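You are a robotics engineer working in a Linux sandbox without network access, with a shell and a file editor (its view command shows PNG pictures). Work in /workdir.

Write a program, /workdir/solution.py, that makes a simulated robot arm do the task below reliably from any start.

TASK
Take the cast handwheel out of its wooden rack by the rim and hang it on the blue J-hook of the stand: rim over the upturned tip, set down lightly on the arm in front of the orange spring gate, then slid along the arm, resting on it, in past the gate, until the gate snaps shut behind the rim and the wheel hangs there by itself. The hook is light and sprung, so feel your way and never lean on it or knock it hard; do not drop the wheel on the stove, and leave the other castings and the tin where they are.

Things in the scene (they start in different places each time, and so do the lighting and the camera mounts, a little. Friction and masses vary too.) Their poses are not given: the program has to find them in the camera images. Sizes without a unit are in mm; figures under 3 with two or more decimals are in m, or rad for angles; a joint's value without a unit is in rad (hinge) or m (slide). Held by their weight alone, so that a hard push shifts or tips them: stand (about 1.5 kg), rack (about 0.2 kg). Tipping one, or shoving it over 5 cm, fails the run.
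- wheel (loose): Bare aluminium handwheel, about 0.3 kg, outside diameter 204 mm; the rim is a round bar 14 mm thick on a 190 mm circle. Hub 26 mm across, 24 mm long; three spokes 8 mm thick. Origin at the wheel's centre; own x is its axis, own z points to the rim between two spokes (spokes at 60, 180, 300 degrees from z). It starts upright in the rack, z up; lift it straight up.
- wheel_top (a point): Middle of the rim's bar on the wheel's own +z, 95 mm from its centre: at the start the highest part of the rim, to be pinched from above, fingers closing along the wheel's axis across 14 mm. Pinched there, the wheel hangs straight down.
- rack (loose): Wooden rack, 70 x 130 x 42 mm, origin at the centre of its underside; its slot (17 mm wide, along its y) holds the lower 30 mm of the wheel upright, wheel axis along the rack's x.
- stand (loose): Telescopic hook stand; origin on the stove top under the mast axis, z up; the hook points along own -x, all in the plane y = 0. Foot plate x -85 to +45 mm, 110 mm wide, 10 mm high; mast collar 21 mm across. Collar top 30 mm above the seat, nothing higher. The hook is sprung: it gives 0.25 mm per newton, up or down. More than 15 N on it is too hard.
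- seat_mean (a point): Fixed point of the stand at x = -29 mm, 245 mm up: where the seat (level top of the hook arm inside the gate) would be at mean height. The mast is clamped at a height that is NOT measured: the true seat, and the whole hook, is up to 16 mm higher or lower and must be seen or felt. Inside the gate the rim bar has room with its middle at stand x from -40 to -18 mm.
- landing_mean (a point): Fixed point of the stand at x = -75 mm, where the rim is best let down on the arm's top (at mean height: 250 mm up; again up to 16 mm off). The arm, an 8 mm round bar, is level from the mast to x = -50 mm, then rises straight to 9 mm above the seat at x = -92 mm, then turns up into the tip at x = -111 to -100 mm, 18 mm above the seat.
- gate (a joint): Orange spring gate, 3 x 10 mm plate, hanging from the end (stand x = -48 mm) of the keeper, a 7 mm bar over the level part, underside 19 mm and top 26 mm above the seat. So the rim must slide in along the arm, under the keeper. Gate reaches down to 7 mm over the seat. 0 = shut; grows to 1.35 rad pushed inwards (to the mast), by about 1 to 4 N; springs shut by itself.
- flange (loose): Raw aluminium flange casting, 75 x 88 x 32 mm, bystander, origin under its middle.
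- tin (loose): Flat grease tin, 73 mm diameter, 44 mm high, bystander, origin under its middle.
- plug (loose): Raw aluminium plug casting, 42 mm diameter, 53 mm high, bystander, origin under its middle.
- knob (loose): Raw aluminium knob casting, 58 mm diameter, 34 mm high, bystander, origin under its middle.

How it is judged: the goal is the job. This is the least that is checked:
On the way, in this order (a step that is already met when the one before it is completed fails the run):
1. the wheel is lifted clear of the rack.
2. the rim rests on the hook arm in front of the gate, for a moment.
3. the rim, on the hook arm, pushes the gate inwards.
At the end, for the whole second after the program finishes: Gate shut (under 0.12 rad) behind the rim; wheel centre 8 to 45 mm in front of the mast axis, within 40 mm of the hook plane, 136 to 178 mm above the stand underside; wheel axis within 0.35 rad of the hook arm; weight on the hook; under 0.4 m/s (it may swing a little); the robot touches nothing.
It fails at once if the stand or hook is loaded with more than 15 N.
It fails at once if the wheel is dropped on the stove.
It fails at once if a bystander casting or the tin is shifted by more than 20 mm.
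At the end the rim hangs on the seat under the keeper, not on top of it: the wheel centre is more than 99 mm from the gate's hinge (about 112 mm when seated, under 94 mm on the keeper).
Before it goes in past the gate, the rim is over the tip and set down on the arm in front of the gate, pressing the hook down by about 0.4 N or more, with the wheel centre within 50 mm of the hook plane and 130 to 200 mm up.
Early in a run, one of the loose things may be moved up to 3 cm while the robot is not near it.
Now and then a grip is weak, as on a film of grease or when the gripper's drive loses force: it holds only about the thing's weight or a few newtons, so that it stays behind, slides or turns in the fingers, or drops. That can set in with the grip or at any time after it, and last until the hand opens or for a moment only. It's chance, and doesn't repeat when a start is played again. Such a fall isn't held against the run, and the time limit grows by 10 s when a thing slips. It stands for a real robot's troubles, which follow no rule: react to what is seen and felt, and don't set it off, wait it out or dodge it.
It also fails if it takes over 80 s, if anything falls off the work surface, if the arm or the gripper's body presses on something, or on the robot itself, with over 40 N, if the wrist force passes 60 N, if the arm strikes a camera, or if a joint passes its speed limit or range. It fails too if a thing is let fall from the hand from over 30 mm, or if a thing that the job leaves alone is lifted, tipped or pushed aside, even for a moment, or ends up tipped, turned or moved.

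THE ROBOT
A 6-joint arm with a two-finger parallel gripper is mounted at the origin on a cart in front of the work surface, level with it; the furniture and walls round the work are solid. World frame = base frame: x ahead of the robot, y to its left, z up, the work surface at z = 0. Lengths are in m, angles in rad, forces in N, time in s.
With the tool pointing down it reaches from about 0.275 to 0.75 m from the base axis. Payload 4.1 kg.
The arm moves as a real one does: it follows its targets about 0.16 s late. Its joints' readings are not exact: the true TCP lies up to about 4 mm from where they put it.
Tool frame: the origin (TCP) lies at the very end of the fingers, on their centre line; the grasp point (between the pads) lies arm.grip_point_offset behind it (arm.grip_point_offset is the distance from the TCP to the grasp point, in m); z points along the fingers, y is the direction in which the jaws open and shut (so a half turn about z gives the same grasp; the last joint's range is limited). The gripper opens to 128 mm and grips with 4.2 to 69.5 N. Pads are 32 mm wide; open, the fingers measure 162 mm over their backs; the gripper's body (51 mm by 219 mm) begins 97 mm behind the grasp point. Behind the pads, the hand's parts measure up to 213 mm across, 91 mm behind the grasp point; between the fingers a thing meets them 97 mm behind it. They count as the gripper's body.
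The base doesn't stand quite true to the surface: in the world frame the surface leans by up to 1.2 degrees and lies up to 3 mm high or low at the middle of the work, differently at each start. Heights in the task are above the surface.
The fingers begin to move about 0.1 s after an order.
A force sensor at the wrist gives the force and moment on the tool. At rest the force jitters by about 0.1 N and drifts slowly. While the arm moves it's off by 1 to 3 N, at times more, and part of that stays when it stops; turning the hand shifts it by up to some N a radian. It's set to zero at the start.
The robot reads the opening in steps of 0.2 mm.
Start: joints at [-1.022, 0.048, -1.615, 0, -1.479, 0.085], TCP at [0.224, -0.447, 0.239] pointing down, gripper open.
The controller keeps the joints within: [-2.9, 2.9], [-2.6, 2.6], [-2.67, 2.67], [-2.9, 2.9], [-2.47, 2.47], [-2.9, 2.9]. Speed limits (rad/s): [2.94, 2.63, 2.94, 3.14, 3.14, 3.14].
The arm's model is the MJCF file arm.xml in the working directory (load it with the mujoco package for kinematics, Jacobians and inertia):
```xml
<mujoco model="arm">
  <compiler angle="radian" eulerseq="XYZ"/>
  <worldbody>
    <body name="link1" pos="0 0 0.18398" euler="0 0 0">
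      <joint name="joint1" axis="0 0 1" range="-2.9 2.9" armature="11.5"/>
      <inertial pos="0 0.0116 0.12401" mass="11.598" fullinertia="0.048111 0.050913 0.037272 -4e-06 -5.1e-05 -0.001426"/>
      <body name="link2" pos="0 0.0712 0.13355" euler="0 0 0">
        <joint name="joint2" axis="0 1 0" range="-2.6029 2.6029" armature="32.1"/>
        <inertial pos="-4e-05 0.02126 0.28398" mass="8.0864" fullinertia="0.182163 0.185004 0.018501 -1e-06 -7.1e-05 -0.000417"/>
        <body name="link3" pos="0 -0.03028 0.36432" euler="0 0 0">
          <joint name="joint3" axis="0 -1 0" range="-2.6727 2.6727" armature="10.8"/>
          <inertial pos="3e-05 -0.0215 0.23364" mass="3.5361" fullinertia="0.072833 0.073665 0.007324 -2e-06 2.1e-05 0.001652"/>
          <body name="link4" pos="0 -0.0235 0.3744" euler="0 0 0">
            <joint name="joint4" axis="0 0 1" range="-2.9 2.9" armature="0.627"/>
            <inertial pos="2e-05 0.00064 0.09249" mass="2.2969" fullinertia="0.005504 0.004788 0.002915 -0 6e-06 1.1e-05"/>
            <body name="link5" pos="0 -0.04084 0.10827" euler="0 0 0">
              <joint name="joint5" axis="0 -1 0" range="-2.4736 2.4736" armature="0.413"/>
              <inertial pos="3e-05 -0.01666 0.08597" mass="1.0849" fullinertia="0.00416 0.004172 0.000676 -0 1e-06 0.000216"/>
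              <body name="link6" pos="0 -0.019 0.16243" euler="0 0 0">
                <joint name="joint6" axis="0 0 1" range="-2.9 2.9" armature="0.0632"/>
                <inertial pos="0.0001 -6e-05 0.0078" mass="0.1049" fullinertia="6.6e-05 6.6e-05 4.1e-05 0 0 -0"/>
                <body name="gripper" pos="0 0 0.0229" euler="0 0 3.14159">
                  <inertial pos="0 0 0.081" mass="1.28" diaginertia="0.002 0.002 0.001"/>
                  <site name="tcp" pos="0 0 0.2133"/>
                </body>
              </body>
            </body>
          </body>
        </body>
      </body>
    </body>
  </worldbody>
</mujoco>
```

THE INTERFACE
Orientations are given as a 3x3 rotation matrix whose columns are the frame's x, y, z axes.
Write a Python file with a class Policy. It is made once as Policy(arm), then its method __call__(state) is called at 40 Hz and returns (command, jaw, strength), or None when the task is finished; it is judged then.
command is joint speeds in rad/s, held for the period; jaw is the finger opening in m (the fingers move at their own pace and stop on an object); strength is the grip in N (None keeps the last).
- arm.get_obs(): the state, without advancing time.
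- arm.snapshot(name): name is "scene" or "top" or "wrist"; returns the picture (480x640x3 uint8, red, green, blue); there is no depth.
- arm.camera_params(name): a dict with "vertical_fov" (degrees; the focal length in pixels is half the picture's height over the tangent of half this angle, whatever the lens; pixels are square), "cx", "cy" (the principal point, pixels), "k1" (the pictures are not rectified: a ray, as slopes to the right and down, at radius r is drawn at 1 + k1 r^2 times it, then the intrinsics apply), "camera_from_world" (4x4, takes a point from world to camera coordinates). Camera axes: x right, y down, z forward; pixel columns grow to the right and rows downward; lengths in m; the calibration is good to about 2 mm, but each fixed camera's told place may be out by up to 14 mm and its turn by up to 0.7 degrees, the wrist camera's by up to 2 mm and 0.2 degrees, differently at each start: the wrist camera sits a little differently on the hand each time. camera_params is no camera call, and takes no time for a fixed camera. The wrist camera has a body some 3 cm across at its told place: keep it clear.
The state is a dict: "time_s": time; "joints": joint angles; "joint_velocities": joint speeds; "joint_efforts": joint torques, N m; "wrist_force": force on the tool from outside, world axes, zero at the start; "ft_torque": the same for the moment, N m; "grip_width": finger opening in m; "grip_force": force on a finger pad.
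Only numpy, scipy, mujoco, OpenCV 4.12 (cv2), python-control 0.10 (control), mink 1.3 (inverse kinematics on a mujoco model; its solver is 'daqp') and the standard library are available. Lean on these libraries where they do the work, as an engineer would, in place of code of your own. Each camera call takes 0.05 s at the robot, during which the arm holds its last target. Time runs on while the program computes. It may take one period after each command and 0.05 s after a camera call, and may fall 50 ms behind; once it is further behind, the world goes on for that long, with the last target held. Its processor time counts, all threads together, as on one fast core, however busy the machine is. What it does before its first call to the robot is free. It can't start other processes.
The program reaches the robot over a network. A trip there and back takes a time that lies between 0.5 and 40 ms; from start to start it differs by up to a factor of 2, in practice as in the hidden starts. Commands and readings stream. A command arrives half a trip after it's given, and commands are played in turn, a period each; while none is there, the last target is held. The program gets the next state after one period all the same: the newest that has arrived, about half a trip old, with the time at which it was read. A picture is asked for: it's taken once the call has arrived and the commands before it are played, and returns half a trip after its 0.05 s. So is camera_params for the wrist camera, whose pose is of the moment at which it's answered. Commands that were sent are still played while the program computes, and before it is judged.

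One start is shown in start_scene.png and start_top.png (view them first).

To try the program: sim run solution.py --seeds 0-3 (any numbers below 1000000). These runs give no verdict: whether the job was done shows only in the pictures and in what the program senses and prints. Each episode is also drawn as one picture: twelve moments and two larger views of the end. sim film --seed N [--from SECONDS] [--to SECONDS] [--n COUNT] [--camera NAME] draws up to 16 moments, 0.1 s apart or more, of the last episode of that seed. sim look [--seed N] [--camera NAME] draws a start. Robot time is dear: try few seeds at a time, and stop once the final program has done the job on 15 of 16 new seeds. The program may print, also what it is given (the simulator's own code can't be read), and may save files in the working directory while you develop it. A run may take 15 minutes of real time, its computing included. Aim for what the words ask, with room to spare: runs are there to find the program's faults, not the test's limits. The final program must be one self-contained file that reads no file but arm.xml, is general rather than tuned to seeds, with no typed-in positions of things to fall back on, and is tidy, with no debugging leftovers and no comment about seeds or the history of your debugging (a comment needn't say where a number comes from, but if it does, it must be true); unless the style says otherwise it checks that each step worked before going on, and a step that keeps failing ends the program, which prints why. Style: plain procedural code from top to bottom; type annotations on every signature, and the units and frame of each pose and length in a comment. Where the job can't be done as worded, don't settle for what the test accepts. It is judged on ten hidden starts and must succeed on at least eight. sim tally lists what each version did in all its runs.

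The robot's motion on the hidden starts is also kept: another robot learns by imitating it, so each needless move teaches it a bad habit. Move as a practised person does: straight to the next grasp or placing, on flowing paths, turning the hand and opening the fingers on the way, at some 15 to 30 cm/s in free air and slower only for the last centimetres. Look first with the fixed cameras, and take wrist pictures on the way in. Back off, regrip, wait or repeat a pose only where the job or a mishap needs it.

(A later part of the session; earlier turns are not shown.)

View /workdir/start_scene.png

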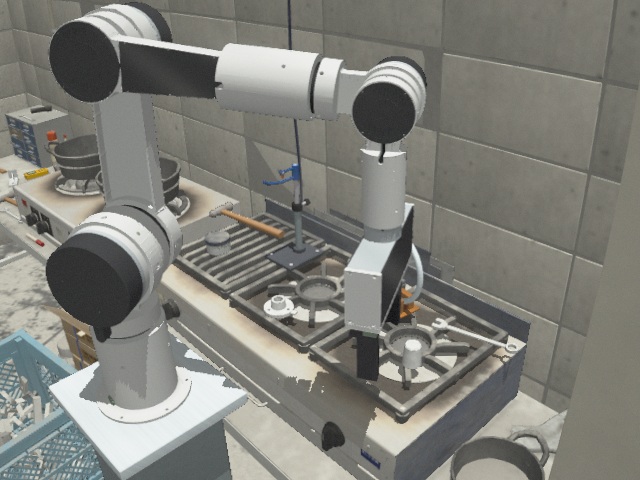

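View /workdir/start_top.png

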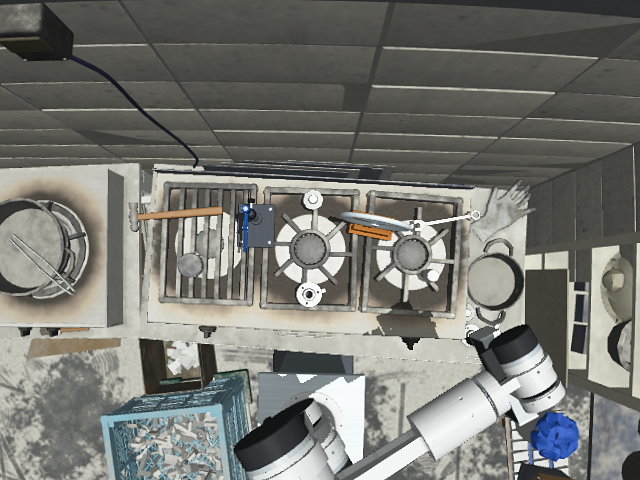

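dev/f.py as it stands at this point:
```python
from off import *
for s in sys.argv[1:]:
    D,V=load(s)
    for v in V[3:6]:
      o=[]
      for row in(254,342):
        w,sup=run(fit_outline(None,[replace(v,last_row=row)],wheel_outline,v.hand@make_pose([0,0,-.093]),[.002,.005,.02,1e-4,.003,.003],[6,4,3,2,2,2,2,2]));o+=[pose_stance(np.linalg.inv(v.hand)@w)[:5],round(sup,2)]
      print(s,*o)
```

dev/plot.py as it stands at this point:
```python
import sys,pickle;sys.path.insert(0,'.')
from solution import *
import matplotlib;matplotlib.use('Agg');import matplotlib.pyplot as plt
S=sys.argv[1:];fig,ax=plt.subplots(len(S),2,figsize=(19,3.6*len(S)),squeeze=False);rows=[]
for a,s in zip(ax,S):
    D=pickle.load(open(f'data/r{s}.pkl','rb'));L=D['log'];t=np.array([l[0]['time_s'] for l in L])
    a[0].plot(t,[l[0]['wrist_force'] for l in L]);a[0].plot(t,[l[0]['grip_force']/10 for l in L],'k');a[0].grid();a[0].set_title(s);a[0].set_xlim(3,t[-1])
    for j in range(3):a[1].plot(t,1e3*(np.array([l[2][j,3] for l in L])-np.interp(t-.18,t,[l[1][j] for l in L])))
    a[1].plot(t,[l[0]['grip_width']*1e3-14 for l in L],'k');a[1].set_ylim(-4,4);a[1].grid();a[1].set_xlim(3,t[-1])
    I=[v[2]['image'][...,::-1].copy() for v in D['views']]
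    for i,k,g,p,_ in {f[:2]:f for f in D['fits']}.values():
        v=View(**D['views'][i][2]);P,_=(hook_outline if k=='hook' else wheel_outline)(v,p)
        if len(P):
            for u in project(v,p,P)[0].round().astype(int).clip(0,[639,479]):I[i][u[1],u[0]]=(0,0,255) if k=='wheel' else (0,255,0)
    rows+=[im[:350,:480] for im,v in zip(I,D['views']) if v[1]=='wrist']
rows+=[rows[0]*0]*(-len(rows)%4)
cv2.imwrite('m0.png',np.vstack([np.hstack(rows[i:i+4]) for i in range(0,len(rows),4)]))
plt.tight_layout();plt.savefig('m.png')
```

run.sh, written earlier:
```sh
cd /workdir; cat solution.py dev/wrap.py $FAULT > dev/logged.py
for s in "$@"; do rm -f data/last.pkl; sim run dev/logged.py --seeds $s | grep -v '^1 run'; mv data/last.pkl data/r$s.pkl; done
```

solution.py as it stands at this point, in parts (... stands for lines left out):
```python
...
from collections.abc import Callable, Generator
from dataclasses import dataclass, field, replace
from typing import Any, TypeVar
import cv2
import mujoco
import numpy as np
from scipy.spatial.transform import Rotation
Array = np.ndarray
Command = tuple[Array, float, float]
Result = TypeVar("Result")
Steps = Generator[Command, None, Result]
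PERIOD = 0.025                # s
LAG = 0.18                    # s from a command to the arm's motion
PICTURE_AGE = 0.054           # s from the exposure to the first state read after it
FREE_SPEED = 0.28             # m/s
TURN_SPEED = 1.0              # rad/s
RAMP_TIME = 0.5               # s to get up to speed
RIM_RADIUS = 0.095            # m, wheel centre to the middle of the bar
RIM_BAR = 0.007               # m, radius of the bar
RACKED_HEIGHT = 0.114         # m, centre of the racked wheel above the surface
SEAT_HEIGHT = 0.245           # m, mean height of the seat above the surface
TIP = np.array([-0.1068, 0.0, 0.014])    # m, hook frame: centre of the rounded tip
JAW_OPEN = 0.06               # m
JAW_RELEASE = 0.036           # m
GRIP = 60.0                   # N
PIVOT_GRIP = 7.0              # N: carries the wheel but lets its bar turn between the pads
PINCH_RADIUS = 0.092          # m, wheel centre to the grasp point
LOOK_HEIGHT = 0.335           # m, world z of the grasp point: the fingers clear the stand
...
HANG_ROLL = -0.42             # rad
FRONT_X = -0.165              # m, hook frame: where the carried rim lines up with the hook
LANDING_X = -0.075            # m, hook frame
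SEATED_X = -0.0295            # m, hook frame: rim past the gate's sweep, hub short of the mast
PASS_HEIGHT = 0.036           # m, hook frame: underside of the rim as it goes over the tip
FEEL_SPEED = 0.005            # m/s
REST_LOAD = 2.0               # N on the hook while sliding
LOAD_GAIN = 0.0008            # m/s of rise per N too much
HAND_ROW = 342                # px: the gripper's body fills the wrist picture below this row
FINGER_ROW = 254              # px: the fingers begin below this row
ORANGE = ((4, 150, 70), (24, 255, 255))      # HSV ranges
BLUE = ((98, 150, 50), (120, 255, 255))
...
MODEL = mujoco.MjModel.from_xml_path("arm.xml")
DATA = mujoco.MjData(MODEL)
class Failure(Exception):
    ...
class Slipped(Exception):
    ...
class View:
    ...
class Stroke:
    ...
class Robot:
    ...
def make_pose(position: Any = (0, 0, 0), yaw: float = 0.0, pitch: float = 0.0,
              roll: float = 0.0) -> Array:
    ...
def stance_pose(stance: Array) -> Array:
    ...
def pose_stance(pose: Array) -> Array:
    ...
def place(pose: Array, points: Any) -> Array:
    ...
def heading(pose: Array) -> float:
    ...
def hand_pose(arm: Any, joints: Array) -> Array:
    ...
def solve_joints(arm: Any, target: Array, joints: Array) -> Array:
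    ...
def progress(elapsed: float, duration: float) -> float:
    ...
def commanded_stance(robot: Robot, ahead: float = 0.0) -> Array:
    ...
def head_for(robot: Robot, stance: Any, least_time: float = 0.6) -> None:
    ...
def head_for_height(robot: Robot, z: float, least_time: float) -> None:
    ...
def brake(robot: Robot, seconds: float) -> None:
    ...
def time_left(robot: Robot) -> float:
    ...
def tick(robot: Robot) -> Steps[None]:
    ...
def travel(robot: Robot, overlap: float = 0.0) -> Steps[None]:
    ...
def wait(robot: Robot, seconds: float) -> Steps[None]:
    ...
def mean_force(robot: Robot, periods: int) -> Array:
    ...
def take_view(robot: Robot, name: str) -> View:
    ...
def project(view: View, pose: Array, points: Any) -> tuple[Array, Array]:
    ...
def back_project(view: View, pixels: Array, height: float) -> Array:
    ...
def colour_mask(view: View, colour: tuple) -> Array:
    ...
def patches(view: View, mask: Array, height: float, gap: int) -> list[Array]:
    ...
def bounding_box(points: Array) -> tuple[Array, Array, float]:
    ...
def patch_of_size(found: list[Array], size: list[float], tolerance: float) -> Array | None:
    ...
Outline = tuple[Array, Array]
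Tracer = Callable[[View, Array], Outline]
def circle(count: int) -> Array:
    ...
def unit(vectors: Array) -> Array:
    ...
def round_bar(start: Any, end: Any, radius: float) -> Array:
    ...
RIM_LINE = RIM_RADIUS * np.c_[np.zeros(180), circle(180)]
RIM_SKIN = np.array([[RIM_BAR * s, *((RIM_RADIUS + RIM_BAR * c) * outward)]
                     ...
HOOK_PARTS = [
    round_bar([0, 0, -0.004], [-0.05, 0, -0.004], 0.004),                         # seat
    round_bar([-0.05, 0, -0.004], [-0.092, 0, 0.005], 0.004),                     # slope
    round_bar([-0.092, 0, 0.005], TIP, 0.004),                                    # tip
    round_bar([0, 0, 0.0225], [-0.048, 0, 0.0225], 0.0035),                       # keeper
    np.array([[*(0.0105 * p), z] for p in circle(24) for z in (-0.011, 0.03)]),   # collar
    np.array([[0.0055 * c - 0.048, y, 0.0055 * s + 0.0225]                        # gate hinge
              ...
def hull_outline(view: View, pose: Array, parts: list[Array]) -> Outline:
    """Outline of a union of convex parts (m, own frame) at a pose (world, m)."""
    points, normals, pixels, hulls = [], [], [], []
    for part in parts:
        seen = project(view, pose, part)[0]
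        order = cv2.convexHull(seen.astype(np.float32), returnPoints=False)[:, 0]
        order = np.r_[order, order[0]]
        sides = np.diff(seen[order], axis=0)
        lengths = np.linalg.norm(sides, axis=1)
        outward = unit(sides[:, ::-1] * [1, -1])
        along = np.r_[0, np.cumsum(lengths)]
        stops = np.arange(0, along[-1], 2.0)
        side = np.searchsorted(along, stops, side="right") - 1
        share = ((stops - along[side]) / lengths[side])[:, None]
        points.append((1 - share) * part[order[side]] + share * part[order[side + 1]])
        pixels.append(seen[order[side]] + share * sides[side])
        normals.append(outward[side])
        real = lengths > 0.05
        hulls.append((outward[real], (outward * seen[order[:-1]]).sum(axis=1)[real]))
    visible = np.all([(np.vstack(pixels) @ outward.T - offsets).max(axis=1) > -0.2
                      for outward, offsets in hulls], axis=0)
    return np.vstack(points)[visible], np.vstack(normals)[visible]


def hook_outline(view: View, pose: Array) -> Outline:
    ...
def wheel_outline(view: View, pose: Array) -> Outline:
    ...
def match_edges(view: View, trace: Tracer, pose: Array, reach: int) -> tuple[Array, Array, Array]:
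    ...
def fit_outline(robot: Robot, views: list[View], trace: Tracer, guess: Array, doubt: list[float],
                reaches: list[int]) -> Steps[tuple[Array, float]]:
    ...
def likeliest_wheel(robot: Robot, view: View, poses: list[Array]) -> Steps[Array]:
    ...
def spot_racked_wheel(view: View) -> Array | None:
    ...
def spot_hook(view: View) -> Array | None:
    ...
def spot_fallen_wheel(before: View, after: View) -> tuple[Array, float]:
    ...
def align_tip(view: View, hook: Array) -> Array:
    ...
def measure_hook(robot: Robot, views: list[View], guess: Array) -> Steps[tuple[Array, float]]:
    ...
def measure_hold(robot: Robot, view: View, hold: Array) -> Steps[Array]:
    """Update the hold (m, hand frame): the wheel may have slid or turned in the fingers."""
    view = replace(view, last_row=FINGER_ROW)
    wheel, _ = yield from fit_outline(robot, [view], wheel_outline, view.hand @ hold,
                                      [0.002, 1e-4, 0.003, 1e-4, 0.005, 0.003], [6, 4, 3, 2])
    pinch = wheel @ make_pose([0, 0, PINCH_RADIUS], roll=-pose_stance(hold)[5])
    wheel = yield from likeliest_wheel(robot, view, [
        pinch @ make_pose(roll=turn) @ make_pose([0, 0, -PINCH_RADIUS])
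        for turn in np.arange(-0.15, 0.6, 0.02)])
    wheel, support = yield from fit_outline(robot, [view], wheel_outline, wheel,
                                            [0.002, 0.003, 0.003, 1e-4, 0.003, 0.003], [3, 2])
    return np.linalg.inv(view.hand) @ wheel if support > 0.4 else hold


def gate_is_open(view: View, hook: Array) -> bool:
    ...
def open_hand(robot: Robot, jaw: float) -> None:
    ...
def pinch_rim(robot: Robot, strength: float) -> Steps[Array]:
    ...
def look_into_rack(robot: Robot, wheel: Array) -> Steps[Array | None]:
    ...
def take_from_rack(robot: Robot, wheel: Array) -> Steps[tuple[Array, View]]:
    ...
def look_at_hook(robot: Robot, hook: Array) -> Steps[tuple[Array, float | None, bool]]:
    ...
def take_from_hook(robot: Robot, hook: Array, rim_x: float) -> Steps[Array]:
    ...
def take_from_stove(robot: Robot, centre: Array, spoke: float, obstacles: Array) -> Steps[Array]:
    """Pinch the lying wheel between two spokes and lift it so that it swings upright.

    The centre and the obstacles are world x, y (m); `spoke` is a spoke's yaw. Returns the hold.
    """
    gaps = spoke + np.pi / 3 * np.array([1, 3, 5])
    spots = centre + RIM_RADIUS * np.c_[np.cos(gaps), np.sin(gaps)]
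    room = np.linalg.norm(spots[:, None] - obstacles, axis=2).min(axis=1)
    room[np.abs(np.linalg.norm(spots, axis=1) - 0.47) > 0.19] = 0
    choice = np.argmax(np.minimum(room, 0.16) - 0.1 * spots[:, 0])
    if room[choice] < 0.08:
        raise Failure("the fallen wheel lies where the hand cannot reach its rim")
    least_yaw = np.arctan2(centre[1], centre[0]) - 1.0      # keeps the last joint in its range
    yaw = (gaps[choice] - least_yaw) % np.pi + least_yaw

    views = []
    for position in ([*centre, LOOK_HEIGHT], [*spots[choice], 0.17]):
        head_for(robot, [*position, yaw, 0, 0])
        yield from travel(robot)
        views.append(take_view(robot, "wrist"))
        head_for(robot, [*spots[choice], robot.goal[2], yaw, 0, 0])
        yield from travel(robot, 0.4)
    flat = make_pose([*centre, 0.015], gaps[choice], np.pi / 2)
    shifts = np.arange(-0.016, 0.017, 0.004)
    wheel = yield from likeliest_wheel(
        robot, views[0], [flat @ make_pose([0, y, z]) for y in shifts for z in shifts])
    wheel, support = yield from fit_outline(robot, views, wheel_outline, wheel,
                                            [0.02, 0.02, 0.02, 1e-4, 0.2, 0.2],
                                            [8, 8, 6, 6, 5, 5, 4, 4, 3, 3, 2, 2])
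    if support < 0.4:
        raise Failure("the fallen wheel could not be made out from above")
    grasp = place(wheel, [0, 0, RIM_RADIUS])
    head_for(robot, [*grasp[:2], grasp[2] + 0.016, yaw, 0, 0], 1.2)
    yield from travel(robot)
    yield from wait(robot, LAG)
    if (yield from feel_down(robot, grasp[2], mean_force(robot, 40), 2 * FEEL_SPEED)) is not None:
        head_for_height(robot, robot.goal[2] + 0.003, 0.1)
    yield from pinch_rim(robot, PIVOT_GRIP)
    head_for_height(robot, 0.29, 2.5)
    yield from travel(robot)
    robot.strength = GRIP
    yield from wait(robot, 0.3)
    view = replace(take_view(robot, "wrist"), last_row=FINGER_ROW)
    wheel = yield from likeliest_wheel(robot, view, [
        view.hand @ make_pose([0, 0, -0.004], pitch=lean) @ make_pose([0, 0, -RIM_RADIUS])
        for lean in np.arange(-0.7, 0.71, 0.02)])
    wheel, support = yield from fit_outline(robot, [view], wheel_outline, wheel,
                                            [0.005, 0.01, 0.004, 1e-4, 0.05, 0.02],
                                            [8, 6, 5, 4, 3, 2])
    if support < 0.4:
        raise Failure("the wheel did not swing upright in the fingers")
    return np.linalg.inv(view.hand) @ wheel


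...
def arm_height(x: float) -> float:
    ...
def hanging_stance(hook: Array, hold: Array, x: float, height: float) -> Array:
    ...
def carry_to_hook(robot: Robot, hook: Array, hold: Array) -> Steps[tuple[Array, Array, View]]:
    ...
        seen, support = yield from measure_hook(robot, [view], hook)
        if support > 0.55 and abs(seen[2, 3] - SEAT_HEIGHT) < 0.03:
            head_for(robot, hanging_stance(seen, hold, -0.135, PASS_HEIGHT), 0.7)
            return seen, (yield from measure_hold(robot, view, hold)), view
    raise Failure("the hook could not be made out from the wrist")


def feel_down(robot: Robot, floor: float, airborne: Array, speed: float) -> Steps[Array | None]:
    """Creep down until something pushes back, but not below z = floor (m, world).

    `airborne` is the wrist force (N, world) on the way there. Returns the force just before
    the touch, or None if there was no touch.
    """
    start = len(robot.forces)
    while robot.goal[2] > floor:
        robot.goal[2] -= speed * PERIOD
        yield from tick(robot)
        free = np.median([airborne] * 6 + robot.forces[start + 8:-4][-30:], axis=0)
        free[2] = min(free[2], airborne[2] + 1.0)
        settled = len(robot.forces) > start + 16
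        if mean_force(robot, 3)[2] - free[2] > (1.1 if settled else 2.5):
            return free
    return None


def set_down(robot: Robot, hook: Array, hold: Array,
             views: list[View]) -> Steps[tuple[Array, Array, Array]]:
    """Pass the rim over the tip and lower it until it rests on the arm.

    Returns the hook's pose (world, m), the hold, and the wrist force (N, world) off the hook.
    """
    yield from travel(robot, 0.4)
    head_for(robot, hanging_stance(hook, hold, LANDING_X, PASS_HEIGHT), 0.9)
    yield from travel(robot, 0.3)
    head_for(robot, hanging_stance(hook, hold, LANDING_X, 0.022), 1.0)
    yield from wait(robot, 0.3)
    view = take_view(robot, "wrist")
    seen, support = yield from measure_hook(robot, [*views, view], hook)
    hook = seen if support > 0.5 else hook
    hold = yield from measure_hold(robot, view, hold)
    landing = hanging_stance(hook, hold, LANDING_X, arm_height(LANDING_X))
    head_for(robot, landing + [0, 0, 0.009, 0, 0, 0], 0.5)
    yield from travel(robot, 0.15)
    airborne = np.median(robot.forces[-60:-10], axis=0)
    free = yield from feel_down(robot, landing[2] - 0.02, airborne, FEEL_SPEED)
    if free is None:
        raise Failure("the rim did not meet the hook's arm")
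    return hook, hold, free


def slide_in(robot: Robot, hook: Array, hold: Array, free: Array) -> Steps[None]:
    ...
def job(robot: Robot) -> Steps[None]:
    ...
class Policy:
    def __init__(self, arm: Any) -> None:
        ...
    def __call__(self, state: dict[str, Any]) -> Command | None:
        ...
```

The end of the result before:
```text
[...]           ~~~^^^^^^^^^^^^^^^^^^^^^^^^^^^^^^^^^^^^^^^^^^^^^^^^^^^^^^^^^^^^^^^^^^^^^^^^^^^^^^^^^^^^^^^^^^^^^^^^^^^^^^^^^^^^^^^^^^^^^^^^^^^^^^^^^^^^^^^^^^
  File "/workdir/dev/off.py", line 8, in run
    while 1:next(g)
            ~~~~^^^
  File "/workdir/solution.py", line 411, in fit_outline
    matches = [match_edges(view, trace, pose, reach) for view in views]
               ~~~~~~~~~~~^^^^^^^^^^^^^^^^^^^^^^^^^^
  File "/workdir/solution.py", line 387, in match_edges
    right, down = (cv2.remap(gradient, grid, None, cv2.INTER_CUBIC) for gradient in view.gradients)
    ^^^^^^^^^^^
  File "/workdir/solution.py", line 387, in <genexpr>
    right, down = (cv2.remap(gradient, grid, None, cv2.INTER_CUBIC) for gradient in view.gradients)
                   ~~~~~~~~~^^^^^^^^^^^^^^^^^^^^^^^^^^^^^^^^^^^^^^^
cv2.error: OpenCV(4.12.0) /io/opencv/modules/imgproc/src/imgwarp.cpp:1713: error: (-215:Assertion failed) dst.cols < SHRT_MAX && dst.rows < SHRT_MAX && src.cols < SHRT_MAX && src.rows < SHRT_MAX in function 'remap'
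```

```bash
cd /workdir; sed -i 's|stops = np.arange(0, along\[-1\], 2.0)|stops = np.arange(0, along[-1], max(2.0, along[-1] / 500))|' solution.py; python dev/f.py 2 3 4
```

```text
2 [ 0.0002  0.0001 -0.0941 -0.0013  0.0006] 0.94 [ 0.0004  0.0001 -0.0946 -0.0046  0.0006] 0.94
2 [ 0.0003 -0.0009 -0.1011 -0.0004  0.001 ] 0.91 [ 0.0004 -0.0003 -0.0967 -0.0036  0.0017] 0.89
2 [ 0.0004 -0.0011 -0.1001  0.0016 -0.0015] 0.8 [ 0.0006 -0.0005 -0.0958 -0.0027 -0.0011] 0.82
3 [ 0.0011 -0.001  -0.0997  0.004  -0.0041] 0.88 [ 0.0013 -0.0011 -0.0991  0.0011 -0.0042] 0.88
3 [ 0.001  -0.0009 -0.1     0.0013 -0.0024] 0.79 [ 0.001  -0.0007 -0.0983 -0.0005 -0.0022] 0.8
3 [ 0.0014 -0.0022 -0.1098  0.0017 -0.0016] 0.83 [ 0.0013 -0.0012 -0.1013  0.0026 -0.0026] 0.82
4 [-0.      0.0004 -0.0926 -0.0034  0.0019] 0.69 [ 0.0005 -0.0009 -0.1032 -0.0051  0.0045] 0.72
4 [ 0.0006 -0.0014 -0.1043 -0.0039  0.0039] 0.8 [ 0.0006 -0.0011 -0.1028 -0.0039  0.0039] 0.84
4 [ 0.0006 -0.0012 -0.1014 -0.0032  0.0038] 0.76 [ 0.0006 -0.0011 -0.1007 -0.0036  0.0042] 0.83
```

```bash
cd /workdir; cat > dev/ed.py <<'E'
s=open('solution.py').read()
def rep(a,b):
    global s
    assert s.count(a)==1,a
    s=s.replace(a,b);open('solution.py','w').write(s)
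E
cat dev/ed.py - > dev/edit2.py <<'E'
rep('''    """Update the hold (m, hand frame): the wheel may have slid or turned in the fingers."""''',
'''    """Update the hold (m, hand frame): the wheel may have turned in the fingers.

    How far it has slid towards the fingertips hardly shows from above; that is felt on landing.
    """''')
rep('[0.002, 1e-4, 0.003, 1e-4, 0.005, 0.003]','[0.002, 1e-4, 1e-4, 1e-4, 0.002, 0.002]')
rep('[0.002, 0.003, 0.003, 1e-4, 0.003, 0.003]','[0.002, 0.003, 1e-4, 1e-4, 1e-4, 1e-4]')
rep('''def feel_down(robot: Robot, floor: float, airborne: Array, speed: float) -> Steps[Array | None]:
    """Creep down until something pushes back, but not below z = floor (m, world).

    `airborne` is the wrist force (N, world) on the way there. Returns the force just before
    the touch, or None if there was no touch.
''','''def feel_down(robot: Robot, expected: float, floor: float, airborne: Array) -> Steps[Array | None]:
    """Creep down to a touch at about z = expected, but not below z = floor (m, world).

    `airborne` is the wrist force (N, world) on the way there. Returns the force just before
    the touch, or None if there was no touch.
''')
rep('''        robot.goal[2] -= speed * PERIOD
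''','''        speed = FEEL_SPEED * np.interp(robot.goal[2] - expected, [0.002, 0.007], [1.0, 1.8])
        robot.goal[2] -= speed * PERIOD
''')
rep('''else 2.5):
''','''else 2.0):
            robot.goal[2] += speed * LAG - 0.0005      # takes back most of the travel under way
''')
rep('grasp[2], mean_force(robot, 40), 2 * FEEL_SPEED)','grasp[2], grasp[2], mean_force(robot, 40))')
rep('feel_down(robot, landing[2] - 0.02, airborne, FEEL_SPEED)','feel_down(robot, landing[2], landing[2] - 0.02, airborne)')
rep('0.009, 0, 0, 0], 0.5)\n    yield from travel(robot, 0.15)','0.014, 0, 0, 0], 0.4)\n    yield from travel(robot, 0.35)')
rep('LANDING_X, 0.022), 1.0)','LANDING_X, 0.021), 1.1)')
E
python dev/edit2.py
cat > dev/fA.py <<'E'
# grip lost on leaving the rack, then again while feeling down onto the hook; extra pictures of the open gate
_F={'a':None,'c':None,'n':0};_fd=feel_down
def feel_down(robot,*a):
    if _F['c'] is None:_F['c']=robot.state['time_s']+1.2
    return (yield from _fd(robot,*a))
def _fault(s,st,c):
    t=st['time_s']
    if _F['a'] is None and s.robot.holding:_F['a']=t
    if _F['a'] and t<_F['a']+.6:return c[0],.0146,c[2]
    if _F['c'] and 0<t-_F['c']<.5:return c[0],.0146,c[2]
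    if 'slide' in _L and _F['n']<3 and t>_L['slide'][0]+2.1+.3*_F['n']:
        _F['n']+=1;gate_is_open(take_view(s.robot,'wrist'),_L['slide'][1])
    return c
E
cat > dev/fB.py <<'E'
# grip lost in mid carry
_F={'a':None}
def _fault(s,st,c):
    t=st['time_s']
    if _F['a'] is None and s.robot.holding:_F['a']=t+1.1
    if _F['a'] and 0<t-_F['a']<.3:return c[0],.016,c[2]
    return c
E
cat > dev/fD.py <<'E'
# weakest grip from the lift on, until the hand opens
_F={'on':0}
def _fault(s,st,c):
    if _F['on']==0 and s.robot.holding:_F['on']=1
    if _F['on']==1 and c[1]>0:_F['on']=2
    return (c[0],c[1],4.2) if _F['on']==1 else c
E
FAULT=dev/fA.py bash dev/run.sh 5;FAULT=dev/fD.py bash dev/run.sh 6;FAULT=dev/fB.py bash dev/run.sh 7; python dev/plot.py 5 6 7
```

View /workdir/m.png

View /workdir/m0.png

```text
seed 5: ran (11.0 s)
  peaks (forces smoothed over 0.04 s; joint_speed as a share of its limit): {'wrist_N': 3.54, 'joint_speed': 0.31}
  printed:
    2.31 wheel [ 0.5633 -0.1765  0.115 ] [-0.14  -0.007  0.   ] d [-0.2 -0.6  1. ] 0.69
    2.41 wheel [ 0.5631 -0.1764  0.1157] [-0.142 -0.007  0.   ] d [-0.1  0.   0.7] 0.72
    At 4.5 s the rim slid out of the fingers.
    5.69 wheel [ 0.5479 -0.1748  0.1148] [-0.145 -0.01  -0.   ] d [ 0.6 -0.9  0.8] 0.52
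    5.79 wheel [ 0.548  -0.1749  0.1145] [-0.145 -0.011  0.   ] d [ 0.  -0.  -0.3] 0.54
    6.97 wheel [ 0.5477 -0.1747  0.1139] [-0.142 -0.011 -0.   ] d [ 0.5 -0.8 -0.1] 0.48
    7.08 wheel [ 0.5478 -0.1747  0.1135] [-0.142 -0.015 -0.   ] d [ 0.1  0.  -0.4] 0.53
    Stopped: the wheel is not in the rack, on the hook or flat on the stove.
seed 5 drawn, picture: /workdir/pics/film_8_5.png
seed 6: ran (15.92 s)
  peaks (forces smoothed over 0.04 s; joint_speed as a share of its limit): {'wrist_N': 4.4, 'joint_speed': 0.28}
  printed:
    3.28 wheel [0.6052 0.1522 0.1167] [-0.085  0.008 -0.   ] d [-0.9 -0.6  2.7] 0.73
    3.38 wheel [0.6051 0.1522 0.1178] [-0.085  0.008  0.   ] d [-0.1 -0.   1.1] 0.72
    7.09 hook [ 0.6694 -0.1599  0.2604] [-0.11  -0.003 -0.004] d [-2.4  3.5 11.6] 0.94
    7.14 wheel [ 0.511  -0.1364  0.1973] [-0.111 -0.001 -0.416] d [-0.  0. -0.] 0.2
    7.32 wheel [ 0.514  -0.1081  0.1898] [-0.111 -0.001 -0.086] d [-0.2 -0.8  0.1] 0.9
    HOLD [-0.     -0.0002 -0.0929] -> [-0.0001  0.0289 -0.0883  0.0008 -0.0006  0.33  ]
    8.55 hook [ 0.6669 -0.1591  0.2632] [-0.111  0.005 -0.005] d [-2.5  0.9  2.8] 0.84
    8.6 wheel [ 0.5941 -0.1411  0.2045] [-0.108  0.004 -0.291] d [ 0.1 -0.  -0. ] 0.34
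    8.78 wheel [ 0.5955 -0.13    0.2019] [-0.108  0.004 -0.171] d [ 0.3  0.4 -0.1] 0.46
    HOLD [-0.0001  0.0289 -0.0883] -> [ 0.0001  0.0394 -0.0839  0.001  -0.001   0.45  ]
    TOUCH 9.75 [ 0.  -0.   7.7] [ 0.09 -0.48 -3.33]
    GATE open False
    14.35 hook [ 0.6661 -0.1609  0.2604] [-0.111  0.    -0.002] d [-0.8 -1.8 -2.8] 0.85
    14.62 wheel [ 0.6422 -0.1561  0.1724] [-0.137 -0.057 -0.002] d [ 5.5  1.7 -0. ] 0.59
    GATE open False
    END rim x -0.029650856644222692 hook moved [-0.8 -1.8 -2.8]
    The wheel hangs on the seat, with the gate shut behind it.
seed 6 drawn, picture: /workdir/pics/film_9_6.png
seed 7: ran (31.97 s)
  peaks (forces smoothed over 0.04 s; joint_speed as a share of its limit): {'wrist_N': 4.19, 'joint_speed': 0.45}
  printed:
    2.48 wheel [ 0.5832 -0.1417  0.1139] [-0.186 -0.008 -0.   ] d [ 0.8 -2.5 -0.1] 0.84
    2.58 wheel [ 0.5832 -0.1419  0.1141] [-0.187 -0.009  0.   ] d [ 0.  -0.2  0.2] 0.84
    At 5.5 s the rim slid out of the fingers.
    12.9 wheel [ 0.3628 -0.0481  0.0134] [ 0.751  1.511 -1.867] d [-0.1 -1.1 -1.6] 0.57
    19.93 wheel [ 0.2878 -0.0139  0.1868] [-0.571 -0.116  0.003] d [  2.4 -10.5  -4.2] 0.4
    22.18 hook [0.5961 0.1821 0.2491] [ 0.23  -0.004  0.003] d [-0.4 -1.5  4. ] 0.94
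    22.23 wheel [0.4348 0.1295 0.1914] [ 0.245  0.002 -0.417] d [ 0.2  0.  -0. ] 0.45
    22.41 wheel [0.4329 0.1358 0.1888] [ 0.245  0.002 -0.35 ] d [-0.6  0.7 -0.3] 0.51
    HOLD [ 0.013  -0.0079 -0.103 ] -> [ 0.0131 -0.0008 -0.1028 -0.0467 -0.1159  0.0699]
    23.64 hook [0.5948 0.182  0.2516] [ 0.229 -0.004 -0.002] d [-1.3 -0.1  2.5] 0.83
    23.69 wheel [0.5242 0.1543 0.1953] [ 0.229  0.001 -0.417] d [-0. -0. -0.] 0.34
    23.87 wheel [0.523  0.1588 0.1934] [ 0.229  0.001 -0.357] d [-0.  -0.5  0.2] 0.39
    HOLD [ 0.0131 -0.0008 -0.1028] -> [ 0.0131 -0.0008 -0.1028 -0.0467 -0.1159  0.0699]
    TOUCH 25.7917 [0.4 0.3 1.7] [-0.02  0.   -2.96]
    GATE open False
    30.4 hook [0.5949 0.1806 0.2491] [ 0.227 -0.002 -0.002] d [ 0.  -1.4 -2.5] 0.87
    30.68 wheel [0.5633 0.1692 0.1596] [ 0.242  0.015 -0.002] d [-0.1 -4.  -1.5] 0.51
    GATE open False
    END rim x -0.03191196356513012 hook moved [ 0.  -1.4 -2.5]
    The wheel hangs on the seat, with the gate shut behind it.
seed 7 drawn, picture: /workdir/pics/film_10_7.png
```

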